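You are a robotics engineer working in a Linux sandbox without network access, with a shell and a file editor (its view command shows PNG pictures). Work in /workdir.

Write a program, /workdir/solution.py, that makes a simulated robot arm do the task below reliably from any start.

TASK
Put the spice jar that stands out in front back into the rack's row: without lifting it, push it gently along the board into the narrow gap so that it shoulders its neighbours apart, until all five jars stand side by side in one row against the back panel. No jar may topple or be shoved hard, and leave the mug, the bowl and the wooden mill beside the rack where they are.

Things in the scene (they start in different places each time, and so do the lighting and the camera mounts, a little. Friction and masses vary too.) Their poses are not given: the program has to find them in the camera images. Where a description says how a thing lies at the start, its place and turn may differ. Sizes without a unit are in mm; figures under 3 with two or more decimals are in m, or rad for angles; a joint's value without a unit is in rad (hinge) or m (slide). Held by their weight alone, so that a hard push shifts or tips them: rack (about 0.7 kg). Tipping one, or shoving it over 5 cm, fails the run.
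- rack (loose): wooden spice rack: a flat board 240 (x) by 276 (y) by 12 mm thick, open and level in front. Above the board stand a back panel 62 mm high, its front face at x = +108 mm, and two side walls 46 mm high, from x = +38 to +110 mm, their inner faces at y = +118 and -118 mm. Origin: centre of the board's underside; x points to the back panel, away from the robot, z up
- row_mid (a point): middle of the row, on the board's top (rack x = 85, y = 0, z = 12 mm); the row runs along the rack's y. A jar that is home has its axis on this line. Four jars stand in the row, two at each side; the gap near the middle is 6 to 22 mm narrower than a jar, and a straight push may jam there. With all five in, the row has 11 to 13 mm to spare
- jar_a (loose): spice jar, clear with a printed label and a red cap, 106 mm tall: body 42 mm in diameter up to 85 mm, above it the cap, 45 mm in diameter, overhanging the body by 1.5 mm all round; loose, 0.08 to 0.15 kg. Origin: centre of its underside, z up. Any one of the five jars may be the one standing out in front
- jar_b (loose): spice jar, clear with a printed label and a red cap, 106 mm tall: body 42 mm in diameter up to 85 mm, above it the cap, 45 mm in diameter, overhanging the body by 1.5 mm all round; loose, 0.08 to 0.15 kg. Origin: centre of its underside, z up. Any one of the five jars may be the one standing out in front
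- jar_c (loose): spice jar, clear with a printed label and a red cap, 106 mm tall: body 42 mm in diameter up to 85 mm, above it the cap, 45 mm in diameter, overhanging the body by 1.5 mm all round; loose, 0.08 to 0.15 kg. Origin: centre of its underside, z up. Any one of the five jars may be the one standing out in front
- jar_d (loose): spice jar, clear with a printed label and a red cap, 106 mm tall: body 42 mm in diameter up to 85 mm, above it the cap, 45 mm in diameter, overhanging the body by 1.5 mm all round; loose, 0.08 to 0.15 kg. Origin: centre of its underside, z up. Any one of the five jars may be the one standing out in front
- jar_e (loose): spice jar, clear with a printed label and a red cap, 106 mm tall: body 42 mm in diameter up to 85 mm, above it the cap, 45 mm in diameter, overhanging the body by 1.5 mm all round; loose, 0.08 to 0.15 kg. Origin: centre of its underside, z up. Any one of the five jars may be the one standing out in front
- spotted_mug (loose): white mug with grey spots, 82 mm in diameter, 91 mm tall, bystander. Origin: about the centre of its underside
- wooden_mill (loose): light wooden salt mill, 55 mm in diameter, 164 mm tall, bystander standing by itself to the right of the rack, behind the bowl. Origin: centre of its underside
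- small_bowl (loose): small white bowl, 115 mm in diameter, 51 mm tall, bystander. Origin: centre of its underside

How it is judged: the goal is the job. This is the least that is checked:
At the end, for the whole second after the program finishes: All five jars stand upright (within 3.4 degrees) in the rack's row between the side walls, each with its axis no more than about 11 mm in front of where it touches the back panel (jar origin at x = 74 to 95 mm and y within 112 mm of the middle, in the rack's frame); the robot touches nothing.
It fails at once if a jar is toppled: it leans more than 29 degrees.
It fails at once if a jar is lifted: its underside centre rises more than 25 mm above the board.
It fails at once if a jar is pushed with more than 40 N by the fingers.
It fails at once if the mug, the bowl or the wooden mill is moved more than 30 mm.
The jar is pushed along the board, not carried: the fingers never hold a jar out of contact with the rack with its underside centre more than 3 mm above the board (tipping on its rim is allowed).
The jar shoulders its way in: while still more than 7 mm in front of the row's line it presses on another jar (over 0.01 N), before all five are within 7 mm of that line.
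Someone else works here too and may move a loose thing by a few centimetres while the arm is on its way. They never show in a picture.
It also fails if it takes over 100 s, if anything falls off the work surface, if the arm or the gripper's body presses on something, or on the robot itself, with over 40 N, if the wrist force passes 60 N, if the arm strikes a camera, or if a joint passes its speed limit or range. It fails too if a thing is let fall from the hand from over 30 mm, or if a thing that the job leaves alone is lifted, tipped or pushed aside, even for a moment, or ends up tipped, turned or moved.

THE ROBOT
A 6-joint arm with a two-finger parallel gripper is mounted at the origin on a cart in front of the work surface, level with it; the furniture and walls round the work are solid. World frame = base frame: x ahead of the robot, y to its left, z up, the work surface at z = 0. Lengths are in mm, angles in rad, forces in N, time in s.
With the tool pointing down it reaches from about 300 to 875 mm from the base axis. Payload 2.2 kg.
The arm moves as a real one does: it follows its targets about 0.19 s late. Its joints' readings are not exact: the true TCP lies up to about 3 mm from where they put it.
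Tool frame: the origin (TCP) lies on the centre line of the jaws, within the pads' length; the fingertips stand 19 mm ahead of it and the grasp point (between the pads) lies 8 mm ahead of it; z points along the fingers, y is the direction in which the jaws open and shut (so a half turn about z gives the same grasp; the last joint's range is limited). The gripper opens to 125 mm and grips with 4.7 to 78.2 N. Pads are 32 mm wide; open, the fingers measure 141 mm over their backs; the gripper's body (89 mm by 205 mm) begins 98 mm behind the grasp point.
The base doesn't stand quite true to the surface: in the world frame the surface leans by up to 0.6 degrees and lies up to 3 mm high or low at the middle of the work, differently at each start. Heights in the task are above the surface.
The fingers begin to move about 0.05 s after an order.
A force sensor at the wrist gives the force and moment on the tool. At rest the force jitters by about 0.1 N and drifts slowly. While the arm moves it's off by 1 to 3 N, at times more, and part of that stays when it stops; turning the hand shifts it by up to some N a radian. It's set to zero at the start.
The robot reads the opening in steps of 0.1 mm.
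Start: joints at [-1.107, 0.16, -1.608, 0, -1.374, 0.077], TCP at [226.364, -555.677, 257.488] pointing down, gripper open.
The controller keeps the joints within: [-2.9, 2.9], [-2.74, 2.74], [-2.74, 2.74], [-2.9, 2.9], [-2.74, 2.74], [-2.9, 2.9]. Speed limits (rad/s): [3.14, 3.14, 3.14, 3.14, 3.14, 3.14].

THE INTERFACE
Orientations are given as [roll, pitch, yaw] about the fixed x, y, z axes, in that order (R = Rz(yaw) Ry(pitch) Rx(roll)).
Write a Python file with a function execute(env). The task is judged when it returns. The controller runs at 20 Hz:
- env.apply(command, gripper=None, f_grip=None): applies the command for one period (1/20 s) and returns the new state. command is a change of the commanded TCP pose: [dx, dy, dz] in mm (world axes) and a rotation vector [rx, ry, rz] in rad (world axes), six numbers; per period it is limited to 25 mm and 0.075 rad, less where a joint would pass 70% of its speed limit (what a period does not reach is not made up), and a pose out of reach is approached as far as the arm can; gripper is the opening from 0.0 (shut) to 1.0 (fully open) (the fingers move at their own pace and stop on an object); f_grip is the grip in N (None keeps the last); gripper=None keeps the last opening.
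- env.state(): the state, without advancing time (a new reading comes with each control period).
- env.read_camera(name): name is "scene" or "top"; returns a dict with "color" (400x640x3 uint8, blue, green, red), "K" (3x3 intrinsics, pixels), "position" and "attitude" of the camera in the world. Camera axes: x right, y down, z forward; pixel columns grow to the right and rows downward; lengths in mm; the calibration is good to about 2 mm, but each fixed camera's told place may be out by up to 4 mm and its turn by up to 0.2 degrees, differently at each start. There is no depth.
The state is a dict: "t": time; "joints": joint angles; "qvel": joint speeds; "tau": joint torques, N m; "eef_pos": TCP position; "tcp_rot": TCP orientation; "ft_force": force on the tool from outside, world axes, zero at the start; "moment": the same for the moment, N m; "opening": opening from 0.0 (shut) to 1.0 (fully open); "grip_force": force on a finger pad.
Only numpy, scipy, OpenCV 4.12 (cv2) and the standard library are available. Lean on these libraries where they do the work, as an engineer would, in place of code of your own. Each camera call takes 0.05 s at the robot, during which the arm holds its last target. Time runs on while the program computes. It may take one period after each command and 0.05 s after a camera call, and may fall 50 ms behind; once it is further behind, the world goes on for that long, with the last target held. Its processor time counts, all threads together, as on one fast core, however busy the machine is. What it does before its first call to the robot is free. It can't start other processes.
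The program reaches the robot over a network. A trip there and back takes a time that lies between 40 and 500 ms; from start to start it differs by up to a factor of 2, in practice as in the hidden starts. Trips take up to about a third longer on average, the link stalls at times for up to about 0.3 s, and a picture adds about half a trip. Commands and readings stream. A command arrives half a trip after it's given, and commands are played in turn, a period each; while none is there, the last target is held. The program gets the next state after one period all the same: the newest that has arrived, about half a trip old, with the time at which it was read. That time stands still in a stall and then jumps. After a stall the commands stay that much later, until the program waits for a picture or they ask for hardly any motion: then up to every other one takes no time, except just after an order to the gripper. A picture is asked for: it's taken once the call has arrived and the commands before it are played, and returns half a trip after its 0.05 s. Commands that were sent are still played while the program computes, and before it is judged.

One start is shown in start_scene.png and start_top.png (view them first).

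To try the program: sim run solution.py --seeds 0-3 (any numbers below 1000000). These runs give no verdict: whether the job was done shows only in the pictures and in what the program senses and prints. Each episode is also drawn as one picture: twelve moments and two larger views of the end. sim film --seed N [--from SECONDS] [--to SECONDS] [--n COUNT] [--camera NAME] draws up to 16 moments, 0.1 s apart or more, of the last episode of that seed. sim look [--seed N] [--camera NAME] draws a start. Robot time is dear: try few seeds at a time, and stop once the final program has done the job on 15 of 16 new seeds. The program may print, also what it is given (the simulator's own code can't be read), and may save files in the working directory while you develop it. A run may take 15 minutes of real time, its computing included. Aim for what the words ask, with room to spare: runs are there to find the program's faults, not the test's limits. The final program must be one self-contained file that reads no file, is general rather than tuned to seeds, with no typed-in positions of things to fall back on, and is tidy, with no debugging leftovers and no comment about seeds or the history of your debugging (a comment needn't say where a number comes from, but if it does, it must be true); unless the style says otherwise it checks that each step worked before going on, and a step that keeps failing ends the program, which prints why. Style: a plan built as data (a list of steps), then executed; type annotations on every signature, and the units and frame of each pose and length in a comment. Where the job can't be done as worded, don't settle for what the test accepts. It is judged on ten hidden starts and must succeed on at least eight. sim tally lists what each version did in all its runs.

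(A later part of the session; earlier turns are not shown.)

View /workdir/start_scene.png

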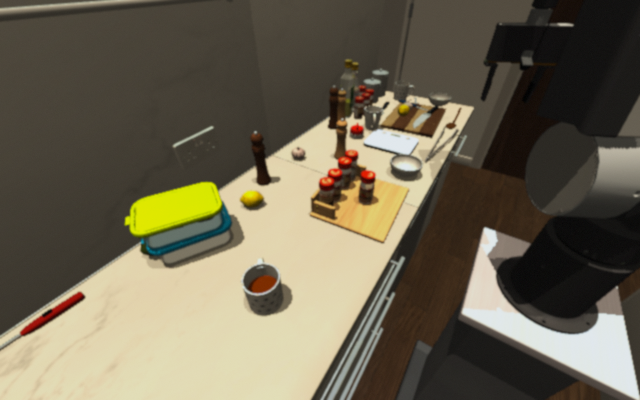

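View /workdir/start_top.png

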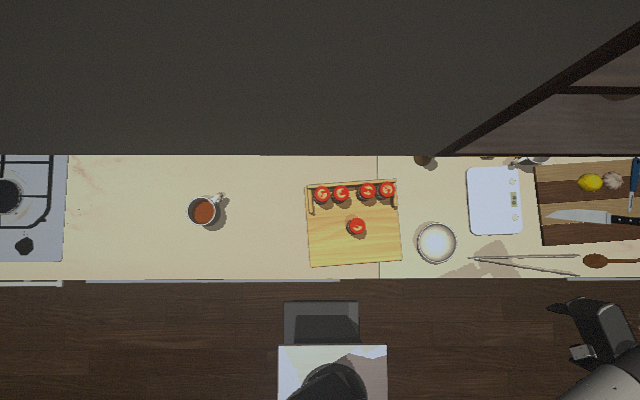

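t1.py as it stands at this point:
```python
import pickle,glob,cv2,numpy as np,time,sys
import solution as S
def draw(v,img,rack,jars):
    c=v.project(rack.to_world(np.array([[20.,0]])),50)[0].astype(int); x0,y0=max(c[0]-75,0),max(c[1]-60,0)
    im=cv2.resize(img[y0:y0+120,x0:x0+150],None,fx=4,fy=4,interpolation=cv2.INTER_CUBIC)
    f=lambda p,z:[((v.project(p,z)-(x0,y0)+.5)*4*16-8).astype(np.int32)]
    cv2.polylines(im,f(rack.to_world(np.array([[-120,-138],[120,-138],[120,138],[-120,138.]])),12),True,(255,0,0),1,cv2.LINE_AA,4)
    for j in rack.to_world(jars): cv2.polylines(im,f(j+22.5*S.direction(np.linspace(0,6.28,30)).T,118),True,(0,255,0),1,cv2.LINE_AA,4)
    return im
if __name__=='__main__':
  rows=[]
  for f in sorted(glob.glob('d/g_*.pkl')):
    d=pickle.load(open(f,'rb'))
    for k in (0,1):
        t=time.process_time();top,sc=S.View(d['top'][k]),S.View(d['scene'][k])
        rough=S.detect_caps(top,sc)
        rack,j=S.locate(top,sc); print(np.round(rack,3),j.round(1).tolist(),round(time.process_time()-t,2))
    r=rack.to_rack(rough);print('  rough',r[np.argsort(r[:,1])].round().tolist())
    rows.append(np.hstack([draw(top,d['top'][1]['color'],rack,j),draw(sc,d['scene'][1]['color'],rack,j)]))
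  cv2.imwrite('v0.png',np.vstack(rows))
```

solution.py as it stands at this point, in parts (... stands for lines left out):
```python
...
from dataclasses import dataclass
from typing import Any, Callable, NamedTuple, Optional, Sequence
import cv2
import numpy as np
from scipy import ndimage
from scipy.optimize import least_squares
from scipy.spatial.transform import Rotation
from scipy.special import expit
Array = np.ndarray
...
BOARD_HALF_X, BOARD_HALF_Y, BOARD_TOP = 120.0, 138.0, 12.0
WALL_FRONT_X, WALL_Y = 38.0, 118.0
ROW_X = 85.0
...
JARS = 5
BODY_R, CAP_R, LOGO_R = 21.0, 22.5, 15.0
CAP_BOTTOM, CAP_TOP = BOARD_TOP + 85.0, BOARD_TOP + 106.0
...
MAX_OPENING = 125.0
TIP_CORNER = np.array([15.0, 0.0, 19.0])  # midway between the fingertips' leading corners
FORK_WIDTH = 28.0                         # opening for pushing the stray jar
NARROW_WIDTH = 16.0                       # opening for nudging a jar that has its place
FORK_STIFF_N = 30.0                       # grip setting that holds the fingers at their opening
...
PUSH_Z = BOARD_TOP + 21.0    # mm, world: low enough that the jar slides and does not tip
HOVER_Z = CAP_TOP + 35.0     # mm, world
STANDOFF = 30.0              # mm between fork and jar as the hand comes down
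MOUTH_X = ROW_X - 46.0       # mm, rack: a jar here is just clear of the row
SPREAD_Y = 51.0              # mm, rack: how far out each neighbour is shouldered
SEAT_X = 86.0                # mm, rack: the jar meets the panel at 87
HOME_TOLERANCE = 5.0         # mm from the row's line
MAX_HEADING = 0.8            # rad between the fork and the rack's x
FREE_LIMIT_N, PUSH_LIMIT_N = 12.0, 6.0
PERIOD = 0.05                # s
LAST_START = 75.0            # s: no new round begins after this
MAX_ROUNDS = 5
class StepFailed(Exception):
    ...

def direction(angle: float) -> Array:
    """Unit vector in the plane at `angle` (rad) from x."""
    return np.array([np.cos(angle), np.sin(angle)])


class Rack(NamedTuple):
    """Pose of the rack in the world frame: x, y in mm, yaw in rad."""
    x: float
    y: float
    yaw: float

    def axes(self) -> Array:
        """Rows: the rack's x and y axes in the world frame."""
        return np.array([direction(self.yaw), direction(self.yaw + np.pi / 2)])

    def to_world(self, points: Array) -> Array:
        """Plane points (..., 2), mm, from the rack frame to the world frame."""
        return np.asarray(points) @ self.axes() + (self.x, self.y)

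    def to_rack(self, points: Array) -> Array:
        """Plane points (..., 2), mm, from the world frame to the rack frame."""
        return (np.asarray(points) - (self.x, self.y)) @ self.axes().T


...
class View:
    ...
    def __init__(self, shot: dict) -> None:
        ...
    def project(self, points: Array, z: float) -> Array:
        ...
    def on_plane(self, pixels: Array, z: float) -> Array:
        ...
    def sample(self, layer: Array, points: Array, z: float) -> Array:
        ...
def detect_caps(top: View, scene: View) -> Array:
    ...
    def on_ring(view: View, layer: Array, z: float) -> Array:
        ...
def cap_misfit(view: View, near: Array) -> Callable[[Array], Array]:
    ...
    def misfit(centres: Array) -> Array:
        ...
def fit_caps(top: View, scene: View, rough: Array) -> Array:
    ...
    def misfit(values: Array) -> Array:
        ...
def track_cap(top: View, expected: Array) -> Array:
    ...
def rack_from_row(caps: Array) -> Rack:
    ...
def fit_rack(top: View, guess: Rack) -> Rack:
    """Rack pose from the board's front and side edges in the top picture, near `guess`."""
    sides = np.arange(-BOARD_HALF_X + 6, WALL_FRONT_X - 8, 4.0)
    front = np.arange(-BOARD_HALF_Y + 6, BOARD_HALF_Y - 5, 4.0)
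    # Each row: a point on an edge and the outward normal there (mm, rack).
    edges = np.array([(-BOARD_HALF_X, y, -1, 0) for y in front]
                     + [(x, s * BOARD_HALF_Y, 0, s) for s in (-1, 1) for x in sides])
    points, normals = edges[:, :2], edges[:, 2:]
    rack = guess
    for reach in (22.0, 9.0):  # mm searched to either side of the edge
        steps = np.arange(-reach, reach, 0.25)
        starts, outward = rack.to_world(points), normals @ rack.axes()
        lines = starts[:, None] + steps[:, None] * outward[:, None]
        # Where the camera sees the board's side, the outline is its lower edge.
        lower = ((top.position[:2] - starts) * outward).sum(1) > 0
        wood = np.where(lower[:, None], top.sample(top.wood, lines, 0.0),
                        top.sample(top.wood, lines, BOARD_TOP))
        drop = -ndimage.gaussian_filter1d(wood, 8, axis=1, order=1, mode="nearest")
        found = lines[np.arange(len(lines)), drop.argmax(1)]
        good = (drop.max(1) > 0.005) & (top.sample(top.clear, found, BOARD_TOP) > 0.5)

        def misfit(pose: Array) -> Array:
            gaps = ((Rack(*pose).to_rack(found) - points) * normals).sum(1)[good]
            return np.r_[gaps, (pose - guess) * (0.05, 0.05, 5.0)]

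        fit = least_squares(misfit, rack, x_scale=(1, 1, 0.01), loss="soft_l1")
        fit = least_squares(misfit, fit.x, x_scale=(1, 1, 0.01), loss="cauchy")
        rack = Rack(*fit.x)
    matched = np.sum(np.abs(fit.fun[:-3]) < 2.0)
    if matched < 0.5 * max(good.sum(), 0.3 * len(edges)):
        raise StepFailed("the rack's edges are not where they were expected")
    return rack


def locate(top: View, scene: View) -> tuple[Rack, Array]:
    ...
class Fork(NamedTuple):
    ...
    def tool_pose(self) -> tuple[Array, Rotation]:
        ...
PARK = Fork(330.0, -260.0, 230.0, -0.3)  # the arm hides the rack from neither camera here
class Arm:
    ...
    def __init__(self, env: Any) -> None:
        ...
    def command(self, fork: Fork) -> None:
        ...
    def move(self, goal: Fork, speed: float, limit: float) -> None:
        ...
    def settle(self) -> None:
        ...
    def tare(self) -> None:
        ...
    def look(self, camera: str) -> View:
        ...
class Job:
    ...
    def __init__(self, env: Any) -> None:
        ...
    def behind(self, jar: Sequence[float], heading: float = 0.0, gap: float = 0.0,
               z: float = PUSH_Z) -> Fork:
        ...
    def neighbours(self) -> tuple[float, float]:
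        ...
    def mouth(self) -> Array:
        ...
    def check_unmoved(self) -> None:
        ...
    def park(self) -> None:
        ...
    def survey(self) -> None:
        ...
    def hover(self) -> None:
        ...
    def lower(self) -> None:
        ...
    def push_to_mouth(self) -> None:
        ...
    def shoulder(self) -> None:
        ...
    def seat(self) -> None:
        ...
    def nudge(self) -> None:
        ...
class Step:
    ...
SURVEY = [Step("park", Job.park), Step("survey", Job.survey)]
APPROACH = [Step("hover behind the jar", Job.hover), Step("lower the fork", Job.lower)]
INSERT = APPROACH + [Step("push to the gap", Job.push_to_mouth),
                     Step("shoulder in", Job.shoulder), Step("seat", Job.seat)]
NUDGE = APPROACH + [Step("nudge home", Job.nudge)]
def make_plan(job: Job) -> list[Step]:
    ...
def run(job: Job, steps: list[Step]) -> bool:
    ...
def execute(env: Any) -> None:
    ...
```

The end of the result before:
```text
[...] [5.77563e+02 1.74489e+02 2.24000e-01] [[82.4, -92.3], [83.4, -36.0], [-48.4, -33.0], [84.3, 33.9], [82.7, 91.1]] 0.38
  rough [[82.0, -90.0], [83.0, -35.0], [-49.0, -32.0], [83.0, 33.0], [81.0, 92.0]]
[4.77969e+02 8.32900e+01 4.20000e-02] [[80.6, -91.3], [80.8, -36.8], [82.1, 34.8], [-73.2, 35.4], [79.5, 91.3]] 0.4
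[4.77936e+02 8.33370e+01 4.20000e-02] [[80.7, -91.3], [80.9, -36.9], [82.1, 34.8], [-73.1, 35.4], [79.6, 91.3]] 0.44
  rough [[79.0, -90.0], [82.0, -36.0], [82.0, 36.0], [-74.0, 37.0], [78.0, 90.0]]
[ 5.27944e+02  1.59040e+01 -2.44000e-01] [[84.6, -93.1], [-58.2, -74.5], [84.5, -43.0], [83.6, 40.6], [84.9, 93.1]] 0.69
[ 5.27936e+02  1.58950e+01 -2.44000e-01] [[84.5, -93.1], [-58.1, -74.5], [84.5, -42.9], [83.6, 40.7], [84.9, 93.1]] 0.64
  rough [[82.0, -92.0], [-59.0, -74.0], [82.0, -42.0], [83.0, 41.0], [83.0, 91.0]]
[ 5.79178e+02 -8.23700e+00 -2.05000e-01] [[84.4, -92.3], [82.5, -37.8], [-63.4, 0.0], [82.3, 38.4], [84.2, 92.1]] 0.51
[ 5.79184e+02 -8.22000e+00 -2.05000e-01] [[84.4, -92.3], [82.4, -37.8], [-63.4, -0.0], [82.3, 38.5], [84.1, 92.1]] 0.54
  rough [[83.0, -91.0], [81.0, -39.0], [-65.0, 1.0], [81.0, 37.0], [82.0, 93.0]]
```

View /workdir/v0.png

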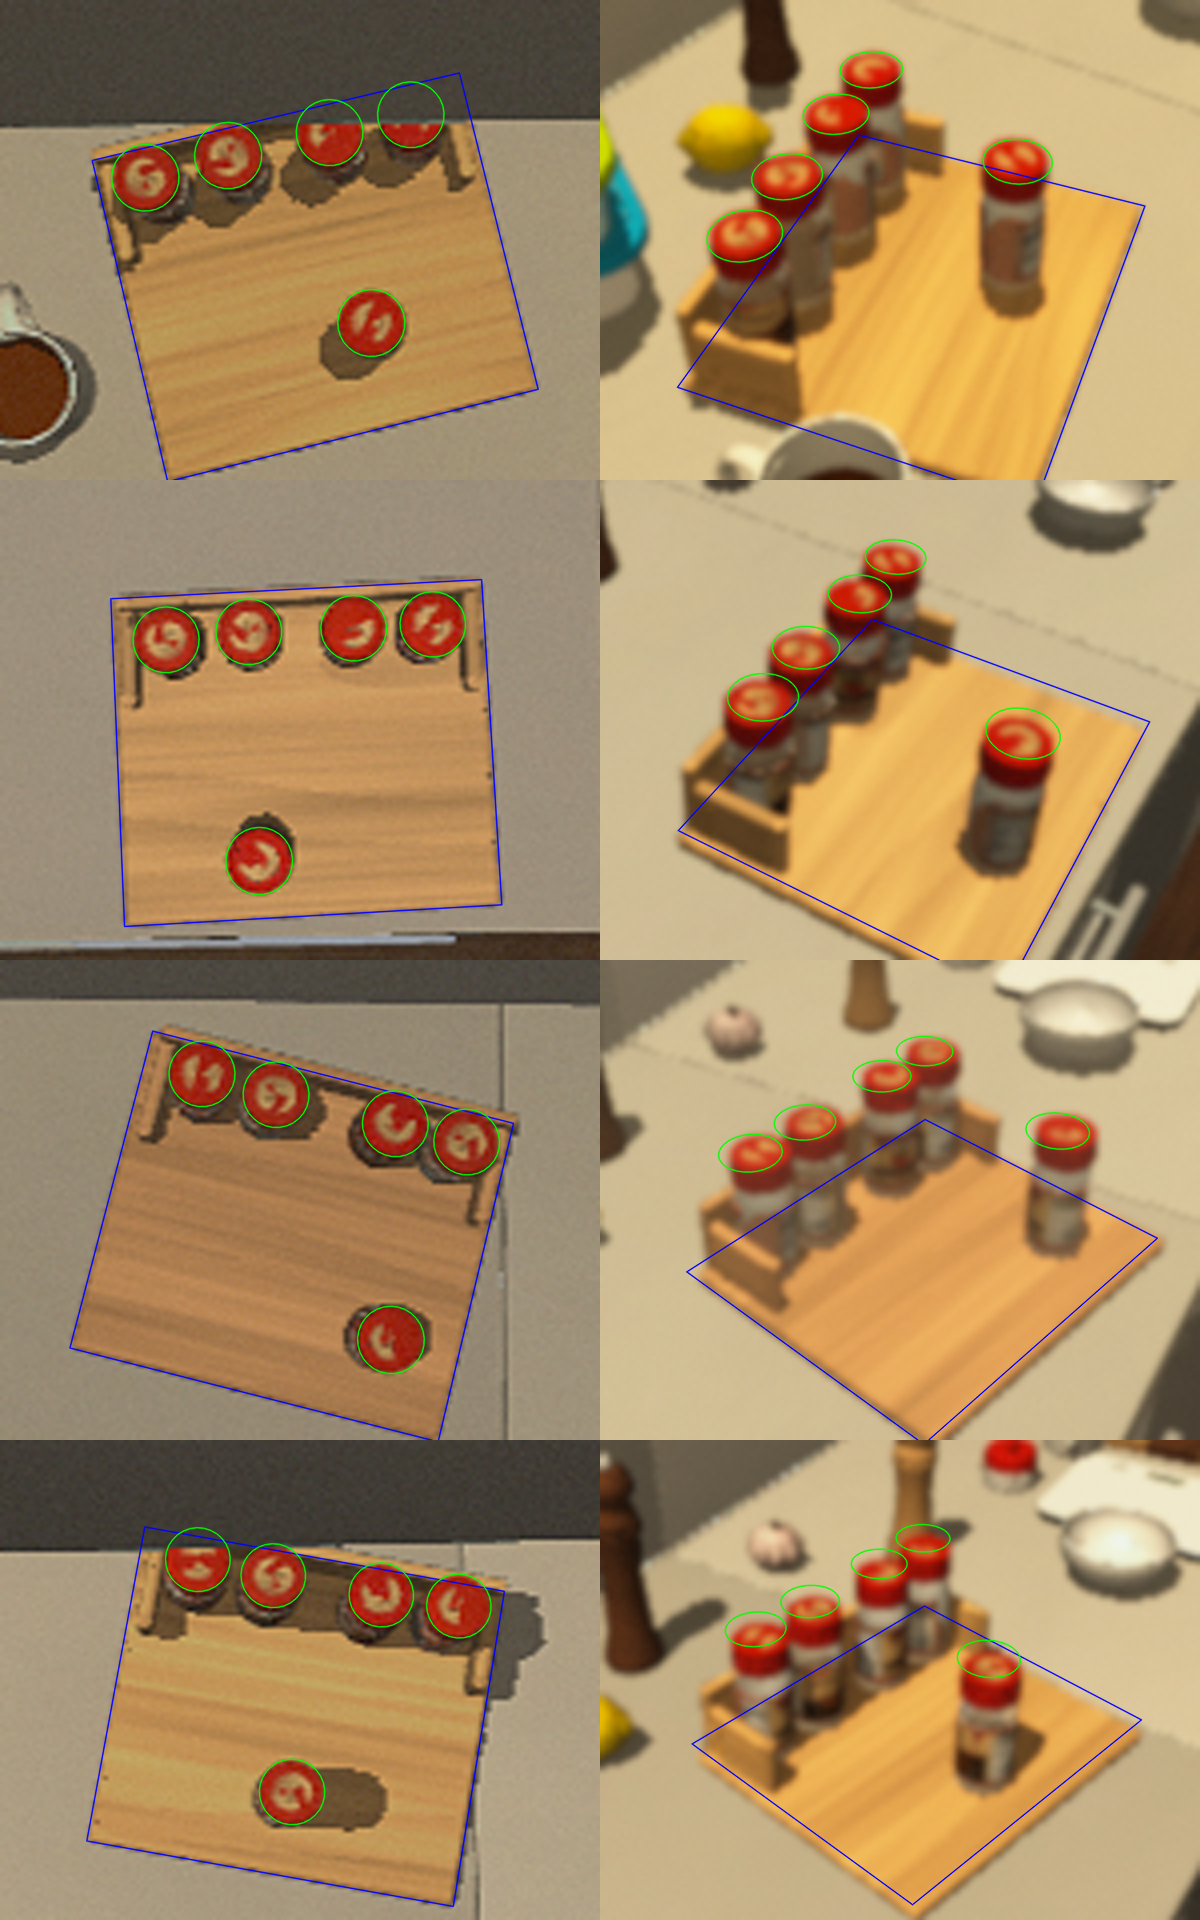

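```bash
cd /workdir; cat > t2.py <<'E'
import pickle,glob,cv2,numpy as np
import solution as S
from scipy import ndimage
ims=[]
for f in sorted(glob.glob('d/g_*.pkl')):
    d=pickle.load(open(f,'rb'));top,sc=S.View(d['top'][0]),S.View(d['scene'][0])
    rack,j=S.locate(top,sc)
    st=np.arange(-12,12,.1);o=[]
    for pts,n in (([(x,138) for x in range(-110,-40,2)],(0,1)),([(x,138) for x in range(-40,30,2)],(0,1)),([(x,-138) for x in range(-110,-40,2)],(0,-1)),([(x,-138) for x in range(-40,30,2)],(0,-1)),([(-120,y) for y in range(-120,120,2)],(-1,0))):
        L=rack.to_world(np.array(pts,float)[:,None]+st[:,None]*np.array(n))
        w=top.sample(top.wood,L,12).mean(0); m=(w[:30].mean()+w[-30:].mean())/2
        o.append(round(st[np.argmin(abs(w-m))],1))
    print(o)
    g=np.stack(np.meshgrid(np.arange(150,-150,-.4),np.arange(160,-160,-.4),indexing='ij'),-1)
    px=top.project(rack.to_world(g),74).astype(np.float32)
    im=cv2.remap(d['top'][0]['color'],px[...,0],px[...,1],cv2.INTER_CUBIC)
    for x in (108,120): cv2.line(im,(0,int((150-x)/.4)),(800,int((150-x)/.4)),(255,0,0))
    ims.append(im[:330])
cv2.imwrite('v0.png',np.vstack(ims))
E
python3 t2.py
```

View /workdir/v0.png

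```text
[np.float64(-0.7), np.float64(-0.8), np.float64(-0.8), np.float64(-0.8), np.float64(-0.0)]
[np.float64(-1.1), np.float64(-0.9), np.float64(-1.0), np.float64(-1.1), np.float64(0.1)]
[np.float64(-0.5), np.float64(-0.4), np.float64(-0.4), np.float64(-0.5), np.float64(-0.0)]
[np.float64(-0.4), np.float64(-0.5), np.float64(-0.7), np.float64(-0.6), np.float64(0.1)]
```

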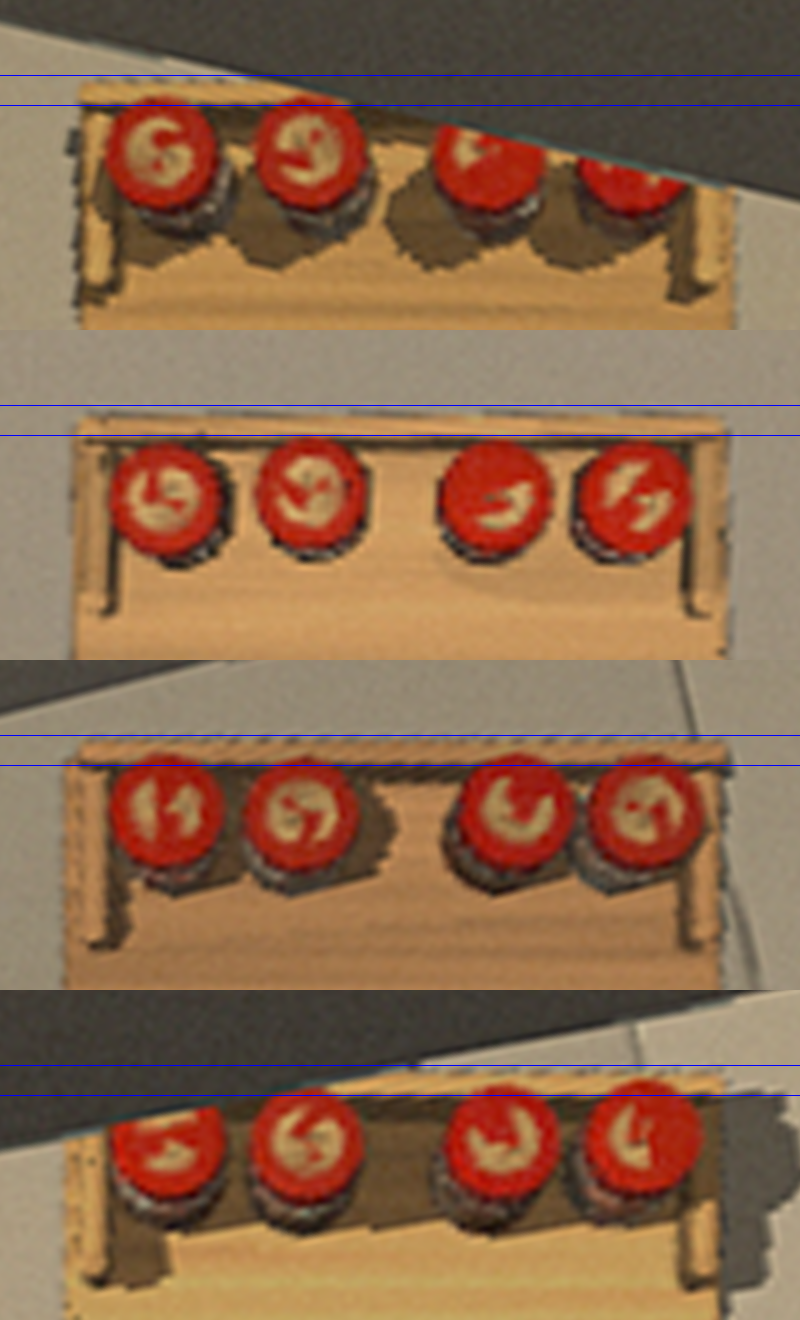

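```bash
cd /workdir; python3 - <<'E'
s=open('solution.py').read()
s=s.replace('''    """Pose of the rack in the world frame: x, y in mm, yaw in rad."""
    x: float
    y: float
    yaw: float
''','''    """Pose of the rack in the world frame: x, y in mm, yaw in rad."""
    x: float
    y: float
    yaw: float
    scale: float = 1.0  # size as seen over true size; absorbs errors in the camera's height
''')
s=s.replace("np.asarray(points) @ self.axes() + (self.x","self.scale * np.asarray(points) @ self.axes() + (self.x")
s=s.replace("(self.x, self.y)) @ self.axes().T","(self.x, self.y)) @ self.axes().T / self.scale")
s=s.replace("(0.05, 0.05, 5.0)","(0.05, 0.05, 5.0, 100.0)").replace("x_scale=(1, 1, 0.01)","x_scale=(1, 1, 0.01, 0.01)").replace("fit.fun[:-3]","fit.fun[:-4]")
open('solution.py','w').write(s)
E
OMP_NUM_THREADS=1 python3 t1.py | grep -v rough
cat > head.txt <<'E'

_exec = execute
def execute(env):
    import pickle, time
    log=[];pics=[];marks=[]
    class W:
        def state(s): return env.state()
        def read_camera(s,n):
            c=env.read_camera(n); pics.append((env.state()['t'],n,c)); return c
        def apply(s,*a,**k): return env.apply(*a,**k)
    oc=Arm.command; oi=Job.__init__; J=[]
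    def cmd(self,f):
        oc(self,f); j=J[0]
        log.append((self.state,tuple(f),self.force.copy(),tuple(getattr(j,'rack',(0,0,0,1))),j.offset.copy()))
    def ini(self,e): oi(self,e); J.append(self)
    Arm.command=cmd; Job.__init__=ini
    try: _exec(W())
    finally:
        n=f'/workdir/d/r_{time.time_ns()}.pkl'; print(n,'offset',J[0].offset.round(1))
        pickle.dump((log,pics),open(n,'wb'))
E
cat solution.py head.txt > dev.py; sim run dev.py --seeds 1-2
```

```text
[5.76949e+02 1.74336e+02 2.24000e-01 9.95000e-01] [[83.5, -92.8], [84.5, -36.2], [-48.0, -33.1], [85.4, 34.1], [83.7, 91.6]] 0.42
[5.76927e+02 1.74319e+02 2.24000e-01 9.95000e-01] [[83.5, -92.7], [84.5, -36.2], [-48.0, -33.2], [85.4, 34.1], [83.8, 91.6]] 0.38
[4.7707e+02 8.3277e+01 4.2000e-02 9.9300e-01] [[82.1, -92.0], [82.3, -37.2], [83.6, 35.0], [-72.8, 35.7], [81.0, 91.9]] 0.39
[4.77039e+02 8.32960e+01 4.20000e-02 9.93000e-01] [[82.2, -92.0], [82.4, -37.2], [83.7, 35.0], [-72.7, 35.6], [81.1, 92.0]] 0.38
[ 5.2757e+02  1.5960e+01 -2.4400e-01  9.9700e-01] [[85.3, -93.4], [-58.0, -74.8], [85.2, -43.0], [84.3, 40.8], [85.5, 93.5]] 0.64
[ 5.27542e+02  1.59740e+01 -2.44000e-01  9.96000e-01] [[85.2, -93.4], [-57.9, -74.8], [85.2, -43.0], [84.3, 40.9], [85.6, 93.4]] 0.86
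[ 5.78749e+02 -8.13300e+00 -2.05000e-01  9.96000e-01] [[85.1, -92.6], [83.2, -37.9], [-63.2, -0.0], [83.1, 38.6], [84.9, 92.5]] 0.71
[ 5.78784e+02 -8.11000e+00 -2.05000e-01  9.97000e-01] [[85.1, -92.7], [83.1, -38.0], [-63.2, -0.1], [83.0, 38.6], [84.8, 92.4]] 0.68
seed 1: ran (43.34 s, 0.22 s of it while the program computed)
  peaks (forces smoothed over 0.04 s; joint_speed as a share of its limit): {'wrist_N': 2.19, 'joint_speed': 0.5}
  printed:
      2.7 s  park: done
    rack at (577.0, 174.4) mm, yaw 0.225 rad; jars in its frame: [[83.5, -92.8], [84.4, -36.1], [-48.1, -33.2], [85.3, 34.0], [83.7, 91.6]]
      2.7 s  survey: done
      8.0 s  hover behind the jar: done
     11.6 s  lower the fork: done
     18.9 s  push to the gap: done
     32.4 s  shoulder in: done
     34.2 s  seat: done
     40.3 s  park: done
    rack at (577.0, 174.3) mm, yaw 0.224 rad; jars in its frame: [[83.8, -92.7], [88.0, -48.1], [88.6, -3.8], [88.3, 40.4], [83.7, 91.6]]
     40.3 s  survey: done
    All five jars stand in the row.
    /workdir/d/r_1799215688062561344.pkl offset [ 1.5 -6.4]
seed 2: ran (23.07 s)
  peaks (forces smoothed over 0.04 s; joint_speed as a share of its limit): {'wrist_N': 1.82, 'joint_speed': 0.3}
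  printed:
      4.7 s  park failed: the arm does not come to rest on its target
      8.0 s  park failed: the arm does not come to rest on its target
     11.2 s  park failed: the arm does not come to rest on its target
     14.6 s  park failed: the arm does not come to rest on its target
     17.9 s  park failed: the arm does not come to rest on its target
     21.2 s  park failed: the arm does not come to rest on its target
    Giving up: out of time or tries after the failures above; the row is not complete.
    /workdir/d/r_1799215646573329946.pkl offset [0. 0.]
seed 1 drawn, picture: /workdir/pics/film_7_1.png
seed 2 drawn, picture: /workdir/pics/film_7_2.png
2 run
```

View /workdir/pics/film_7_1.png

```bash
cd /workdir; cat > lg.py <<'E'
import pickle,sys,numpy as np,solution as S
from scipy.spatial.transform import Rotation as R
log,pics=pickle.load(open(sys.argv[1],'rb'));a,b,k=map(float,sys.argv[2:5])
for s,f,F,rk,off in log[::int(k)]:
    if a<=s['t']<=b:
        rk=S.Rack(*rk);r=R.from_euler('xyz',s['tcp_rot']);tip=s['eef_pos']+r.apply(S.TIP_CORNER)
        j=lambda p:rk.to_rack(np.array(p[:2])-off+15.65*S.direction(f[3])).round(1)
        print(f"{s['t']:.2f} cmd",j(f),round(f[2],1),'act',j(tip),tip[2].round(1),'F',(rk.axes()@F[:2]).round(1),F[2].round(1),'q3',s['joints'][2].round(2),round(s['opening']*125,1))
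E
python3 lg.py d/r_1799215688062561344.pkl 8 36 6; python3 lg.py d/r_1799215646573329946.pkl 0 6 8
```

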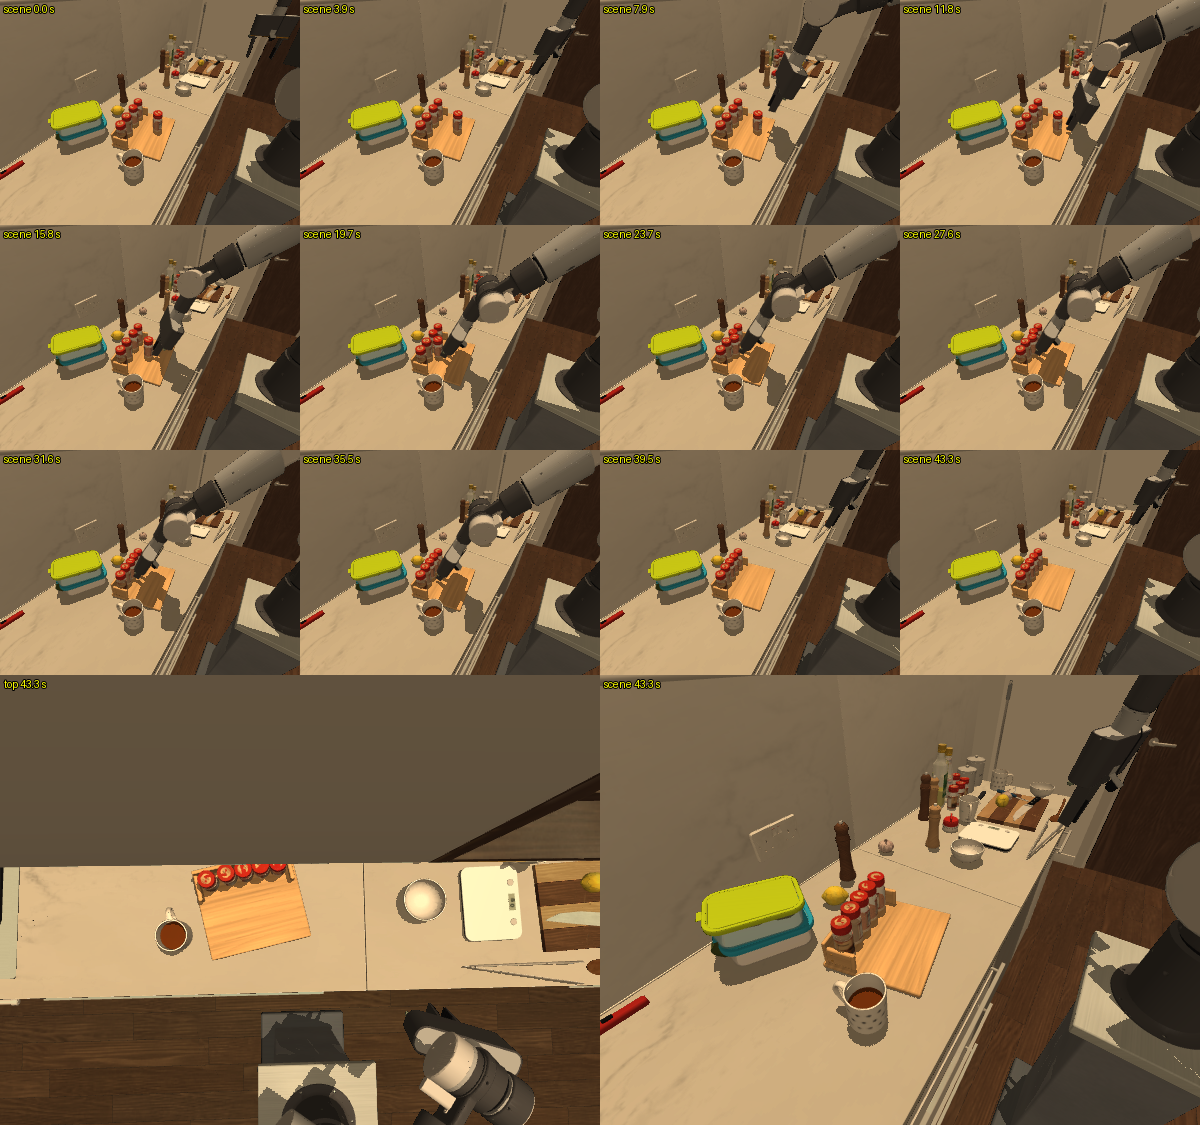

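```text
8.76 cmd [-76.4 -43.6] 152.8 act [-77.2 -44. ] 153.2 F [0. 0.] 0.1 q3 -2.23 28.0
9.03 cmd [-76.4 -43.6] 144.2 act [-77.2 -44. ] 153.2 F [0.1 0. ] 0.0 q3 -2.23 28.0
9.33 cmd [-76.4 -43.6] 124.3 act [-76.9 -44.1] 152.6 F [0.  0.2] 0.2 q3 -2.23 28.0
9.64 cmd [-76.4 -43.6] 97.7 act [-77. -44.] 143.2 F [-0.2  0.2] 0.0 q3 -2.24 28.0
9.96 cmd [-76.4 -43.6] 70.0 act [-77.2 -43.9] 124.2 F [-0.2  0.1] -0.2 q3 -2.26 28.0
10.26 cmd [-76.4 -43.6] 47.4 act [-77.1 -43.8] 99.3 F [ 0.3 -0.3] 0.7 q3 -2.28 28.0
10.54 cmd [-76.4 -43.6] 34.7 act [-77.1 -43.7] 73.4 F [ 0.2 -0.5] -0.6 q3 -2.29 28.0
10.84 cmd [-76.4 -43.6] 33.0 act [-77.1 -43.7] 50.2 F [-0.3  0.7] -0.2 q3 -2.31 28.0
11.16 cmd [-76.4 -43.6] 33.0 act [-77.2 -44. ] 36.1 F [-0.2  0.1] -0.4 q3 -2.31 28.0
11.47 cmd [-76.4 -43.6] 33.0 act [-76.9 -44. ] 33.6 F [0.1 0. ] -0.3 q3 -2.31 28.0
12.34 cmd [-75.1 -43.1] 33.0 act [-77.1 -44. ] 33.2 F [-0.1 -0.1] -0.1 q3 -2.31 28.0
12.70 cmd [-68.8 -40.8] 33.0 act [-77.1 -44. ] 33.2 F [-0.1 -0.1] -0.0 q3 -2.31 28.0
12.89 cmd [-59.5 -37.4] 33.0 act [-77.1 -43.9] 32.8 F [ 0.1 -0.1] 0.0 q3 -2.31 28.0
13.30 cmd [-50.5 -34.1] 33.0 act [-69.2 -41.5] 32.9 F [0.3 0.4] 0.4 q3 -2.3 28.0
13.57 cmd [-45. -32.] 33.0 act [-62.2 -38.5] 33.1 F [-0.4 -0.1] -0.1 q3 -2.29 28.0
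13.86 cmd [-43.8 -31.6] 33.0 act [-54.  -35.5] 33.1 F [-0.2 -0.1] -0.4 q3 -2.28 28.0
14.18 cmd [-39.9 -30. ] 33.0 act [-47.1 -32.9] 33.1 F [-0.2  0. ] 0.4 q3 -2.27 28.0
14.48 cmd [-32.5 -27. ] 33.0 act [-44.7 -32. ] 33.2 F [-0.7  0.2] -0.1 q3 -2.27 28.0
14.81 cmd [-22.5 -22.9] 33.0 act [-40.4 -30.3] 33.2 F [-0.5 -0.1] -0.2 q3 -2.26 28.0
15.08 cmd [-10.7 -18.1] 33.0 act [-33.7 -27.6] 33.2 F [-0.5 -0.4] 0.1 q3 -2.25 28.0
15.41 cmd [  1.4 -13.1] 33.0 act [-24.4 -23.7] 33.1 F [-0.6 -0.2] -0.1 q3 -2.24 28.0
15.67 cmd [12.8 -8.5] 33.0 act [-14.9 -19.9] 33.1 F [-0.9  0. ] -0.4 q3 -2.22 28.0
16.00 cmd [22.  -4.7] 33.0 act [ -1.5 -14.4] 33.1 F [-0.7 -0.5] -0.0 q3 -2.2 28.0
16.31 cmd [28.3 -2.1] 33.0 act [10.3 -9.6] 33.1 F [-0.6  0.3] -0.1 q3 -2.19 28.0
16.59 cmd [30.9 -1.1] 33.0 act [19.4 -5.9] 33.1 F [-1.  0.] -0.2 q3 -2.17 28.0
16.89 cmd [31.6 -1. ] 33.0 act [26.7 -4.2] 33.1 F [-0.6 -0.1] -0.0 q3 -2.16 28.0
17.21 cmd [32.7 -1. ] 33.0 act [30.8 -5.8] 33.2 F [-0.8  0.1] -0.0 q3 -2.16 28.0
17.43 cmd [33.1 -1.1] 33.0 act [33.2 -6.6] 34.1 F [-0.8 -0.6] -0.1 q3 -2.16 28.0
17.78 cmd [36.8 -1.1] 33.0 act [32.8 -3.2] 33.5 F [-0.1 -0. ] 0.1 q3 -2.21 28.0
18.11 cmd [39.  -1.1] 33.0 act [34.2 -0.3] 34.6 F [-0.  -0.3] -0.0 q3 -2.22 28.0
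18.40 cmd [39.  -1.1] 33.0 act [35.7 -1.1] 32.7 F [ 0.  -0.8] 0.3 q3 -2.22 28.0
18.67 cmd [39.  -1.1] 33.0 act [38.1 -0.6] 33.2 F [-0.4 -0.8] -0.0 q3 -2.21 28.0
18.92 cmd [39.  -1.1] 33.0 act [38.4 -1.1] 33.4 F [-0.3 -0.8] 0.1 q3 -2.21 28.0
20.00 cmd [39.8  5.2] 33.0 act [38.2  5.1] 33.2 F [0. 0.] 0.1 q3 -2.21 28.0
20.27 cmd [42.3  4.3] 33.0 act [38.2  5.1] 33.2 F [0.1 0.1] 0.1 q3 -2.21 28.0
20.57 cmd [45.9  3. ] 33.0 act [38.7  4.7] 33.1 F [-0. -0.] 0.2 q3 -2.21 28.0
20.91 cmd [49.9  1.5] 33.0 act [41.3  3.8] 33.2 F [-0.4 -0.3] 0.1 q3 -2.21 28.0
21.16 cmd [53.4  0.2] 33.0 act [44.1  2.8] 33.2 F [-0.   0.2] 0.0 q3 -2.2 28.0
21.46 cmd [55.9 -0.7] 33.0 act [48.   1.4] 33.2 F [-0.2  0.2] 0.1 q3 -2.19 28.0
21.79 cmd [56.8 -1.1] 33.0 act [52.1 -0.1] 33.2 F [0.  0.3] 0.2 q3 -2.18 28.0
22.09 cmd [56.8 -2. ] 33.0 act [54.7 -1.1] 33.2 F [-0.   0.2] -0.1 q3 -2.17 28.0
22.41 cmd [56.8 -4.6] 33.0 act [55.8 -1.5] 33.1 F [-0.1  0.2] 0.1 q3 -2.17 28.0
22.66 cmd [56.8 -8.4] 33.0 act [56.  -2.3] 33.2 F [-0.2  0.4] 0.3 q3 -2.17 28.0
22.89 cmd [ 56.8 -12.6] 33.0 act [55.9 -4.2] 33.1 F [0.2 0.7] 0.3 q3 -2.17 28.0
23.19 cmd [ 56.8 -16.3] 33.0 act [55.8 -7.7] 32.8 F [0.1 0.7] 0.3 q3 -2.17 28.0
23.59 cmd [ 56.8 -18.9] 33.0 act [ 55.7 -13.2] 32.9 F [-0.   0.4] 0.2 q3 -2.17 28.0
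23.91 cmd [ 56.8 -19.9] 33.0 act [ 55.7 -17. ] 33.1 F [-0.1  0.3] -0.0 q3 -2.17 28.0
24.21 cmd [ 57.6 -19.2] 33.0 act [ 55.8 -19.5] 33.1 F [-0.2  0.3] 0.1 q3 -2.17 28.0
24.44 cmd [ 59.7 -17.4] 33.0 act [ 56.  -20.2] 33.2 F [-0.1  0.4] -0.1 q3 -2.17 28.0
24.77 cmd [ 62.7 -14.9] 33.0 act [ 57.3 -20. ] 34.0 F [0.1 0.4] -0.2 q3 -2.16 28.0
25.02 cmd [ 65.9 -12.2] 33.0 act [ 59.  -18.8] 33.6 F [-0.  -0.1] 0.2 q3 -2.16 28.0
25.38 cmd [68.6 -9.9] 33.0 act [ 62.6 -15. ] 33.5 F [-0.2  0.3] 0.4 q3 -2.15 28.0
25.71 cmd [70.  -8.7] 33.0 act [ 64.9 -12.8] 33.2 F [ 0. -0.] 0.2 q3 -2.14 28.0
25.95 cmd [70.2 -8.3] 33.0 act [ 67.  -11.1] 33.2 F [0.  0.3] 0.4 q3 -2.14 28.0
26.24 cmd [70.2 -6.6] 33.0 act [68.7 -9.5] 33.1 F [-0.1 -0.1] 0.0 q3 -2.13 28.0
26.57 cmd [70.2 -3.4] 33.0 act [69.5 -8.6] 33.2 F [-0.1 -0.1] -0.1 q3 -2.13 28.0
26.80 cmd [70.2  0.5] 33.0 act [69.6 -7.4] 33.3 F [-0.2 -0.2] 0.4 q3 -2.13 28.0
27.21 cmd [70.2  4.7] 33.0 act [69.7 -3.6] 33.4 F [ 0.2 -0.1] 0.1 q3 -2.13 28.0
27.39 cmd [70.2  8.3] 33.0 act [69.8 -2. ] 33.5 F [0.2 0.1] 0.1 q3 -2.13 28.0
27.81 cmd [70.2 10.8] 33.0 act [69.6  3.7] 33.4 F [-0.1 -0.2] 0.4 q3 -2.13 28.0
28.09 cmd [70.2 11.7] 33.0 act [69.7  7.3] 33.5 F [ 0.2 -0.2] 0.2 q3 -2.13 28.0
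28.35 cmd [70.9 10.6] 33.0 act [69.6  9.6] 33.4 F [ 0.3 -0.3] 0.1 q3 -2.13 28.0
28.71 cmd [72.6  7.6] 33.0 act [69.6 11.1] 33.4 F [ 0.1 -0.3] 0.0 q3 -2.13 28.0
28.99 cmd [74.7  4. ] 33.0 act [69.4 11.2] 32.8 F [ 0.3 -0.1] 0.2 q3 -2.13 28.0
29.30 cmd [76.4  1.1] 33.0 act [70.8  8.1] 32.7 F [-0.2  0.4] -0.2 q3 -2.13 28.0
29.59 cmd [77.  0.] 33.0 act [73.5  4.3] 33.2 F [0.3 0.2] 0.0 q3 -2.12 28.0
29.79 cmd [77.7 -1.6] 33.0 act [74.7  2. ] 33.2 F [-0.   0.3] -0.0 q3 -2.12 28.0
30.21 cmd [79.3 -5.1] 33.0 act [76.1 -0.4] 33.2 F [-0.2  0.3] 0.1 q3 -2.12 28.0
30.50 cmd [80.7 -8.3] 33.0 act [76.9 -2. ] 33.2 F [0.3 0.4] 0.1 q3 -2.11 28.0
30.80 cmd [81.  -8.8] 33.0 act [78.4 -5.3] 33.2 F [-0.1  0.4] 0.4 q3 -2.11 28.0
31.05 cmd [81.3 -5.9] 33.0 act [79.6 -8.1] 33.2 F [-0.1  0.3] 0.1 q3 -2.11 28.0
31.40 cmd [81.8 -1.9] 33.0 act [80.2 -9.2] 33.2 F [-0.1  0.2] 0.3 q3 -2.1 28.0
31.70 cmd [82. -0.] 33.0 act [80.7 -6.7] 33.3 F [-0.2  0. ] 0.2 q3 -2.1 28.0
32.01 cmd [82. -0.] 33.0 act [81.  -2.1] 33.2 F [-0.1  0.1] 0.3 q3 -2.1 28.0
32.30 cmd [82. -0.] 33.0 act [81.1 -0.6] 33.2 F [-0.1 -0.2] 0.2 q3 -2.1 28.0
32.61 cmd [82.1 -0. ] 33.0 act [81.2 -0.5] 33.2 F [-0.1 -0.1] 0.2 q3 -2.1 28.0
32.91 cmd [83.4 -0. ] 33.0 act [81.2 -0.5] 33.2 F [-0.1 -0.2] 0.3 q3 -2.1 28.0
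33.21 cmd [85.2  0. ] 33.0 act [81.4 -0.4] 33.2 F [-0.2 -0.1] 0.3 q3 -2.1 28.0
33.48 cmd [86.  0.] 33.0 act [82.6 -0.2] 33.2 F [-0.3 -0.1] 0.2 q3 -2.1 28.0
33.77 cmd [86.  0.] 33.0 act [84.3  0.1] 33.2 F [-0.1  0.1] 0.0 q3 -2.09 28.0
34.10 cmd [86.  0.] 33.0 act [85.1  0. ] 33.2 F [-0.3 -0. ] 0.1 q3 -2.09 28.0
34.41 cmd [83.9  0. ] 33.0 act [85.3 -0.4] 33.3 F [-0.3  0.1] 0.2 q3 -2.09 28.0
34.65 cmd [71.5  0. ] 33.0 act [85.3 -0.5] 33.3 F [-0.1  0. ] 0.4 q3 -2.09 28.0
35.01 cmd [63.9  0. ] 33.0 act [84.4 -0.6] 33.8 F [-0.  -0.3] 0.5 q3 -2.09 28.0
35.27 cmd [63.9  0. ] 53.7 act [73.3 -1.4] 33.2 F [-0.1 -0.2] 0.2 q3 -2.12 28.0
35.61 cmd [63.9  0. ] 101.5 act [63.8 -0.5] 33.6 F [0.2 0.2] 0.2 q3 -2.15 28.0
35.88 cmd [63.9  0. ] 143.5 act [60.7 -1.1] 46.3 F [0.  0.4] -0.6 q3 -2.15 28.0
0.00 cmd [ 236.4 -578. ] 229.2 act [ 236.3 -578.5] 229.2 F [0. 0.] 0.0 q3 -1.62 125.0
0.07 cmd [ 250.4 -539.5] 229.3 act [ 237.6 -577.4] 228.6 F [-0.2  0.2] -0.5 q3 -1.62 125.0
0.57 cmd [ 280.8 -453.9] 229.5 act [ 241.9 -581.4] 235.6 F [ 0.1 -0.7] -0.1 q3 -1.67 58.8
0.99 cmd [ 314.9 -355. ] 229.8 act [ 252.  -548.3] 237.5 F [-0.4 -0.3] 0.6 q3 -2.01 28.0
1.43 cmd [ 339.  -282.8] 230.0 act [ 287.3 -447.7] 239.0 F [-0.3 -1. ] -1.5 q3 -2.14 28.0
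1.79 cmd [ 345.  -264.6] 230.0 act [ 316.6 -360.6] 239.4 F [-0.2  0.7] -1.0 q3 -2.19 28.0
2.20 cmd [ 345.  -264.6] 230.0 act [ 340.  -289.6] 239.7 F [-0.3  1.9] -0.5 q3 -2.22 28.0
2.55 cmd [ 345.  -264.6] 230.0 act [ 346.3 -271.1] 239.3 F [-0.4  1.3] -0.4 q3 -2.22 28.0
3.01 cmd [ 345.  -264.6] 230.0 act [ 346.6 -270.1] 239.2 F [-0.2  1.1] -0.3 q3 -2.22 28.0
3.42 cmd [ 345.  -264.6] 230.0 act [ 346.7 -270. ] 239.4 F [-0.1  0.9] -0.3 q3 -2.22 28.0
3.73 cmd [ 345.  -264.6] 230.0 act [ 346.8 -269.9] 239.3 F [-0.1  0.9] -0.0 q3 -2.22 28.0
4.19 cmd [ 345.  -264.6] 230.0 act [ 346.7 -270. ] 239.4 F [-0.1  1. ] -0.0 q3 -2.22 28.0
4.60 cmd [ 345.  -264.6] 230.0 act [ 346.8 -269.9] 239.3 F [-0.1  1. ] -0.0 q3 -2.22 28.0
5.01 cmd [ 345.  -264.6] 230.0 act [ 346.7 -270. ] 239.3 F [-0.   0.9] -0.0 q3 -2.22 28.0
5.42 cmd [ 345.  -264.6] 230.0 act [ 346.7 -270. ] 239.4 F [-0.1  1. ] -0.0 q3 -2.22 28.0
5.81 cmd [ 345.  -264.6] 230.0 act [ 346.7 -270. ] 239.3 F [-0.  1.] 0.1 q3 -2.22 28.0
```

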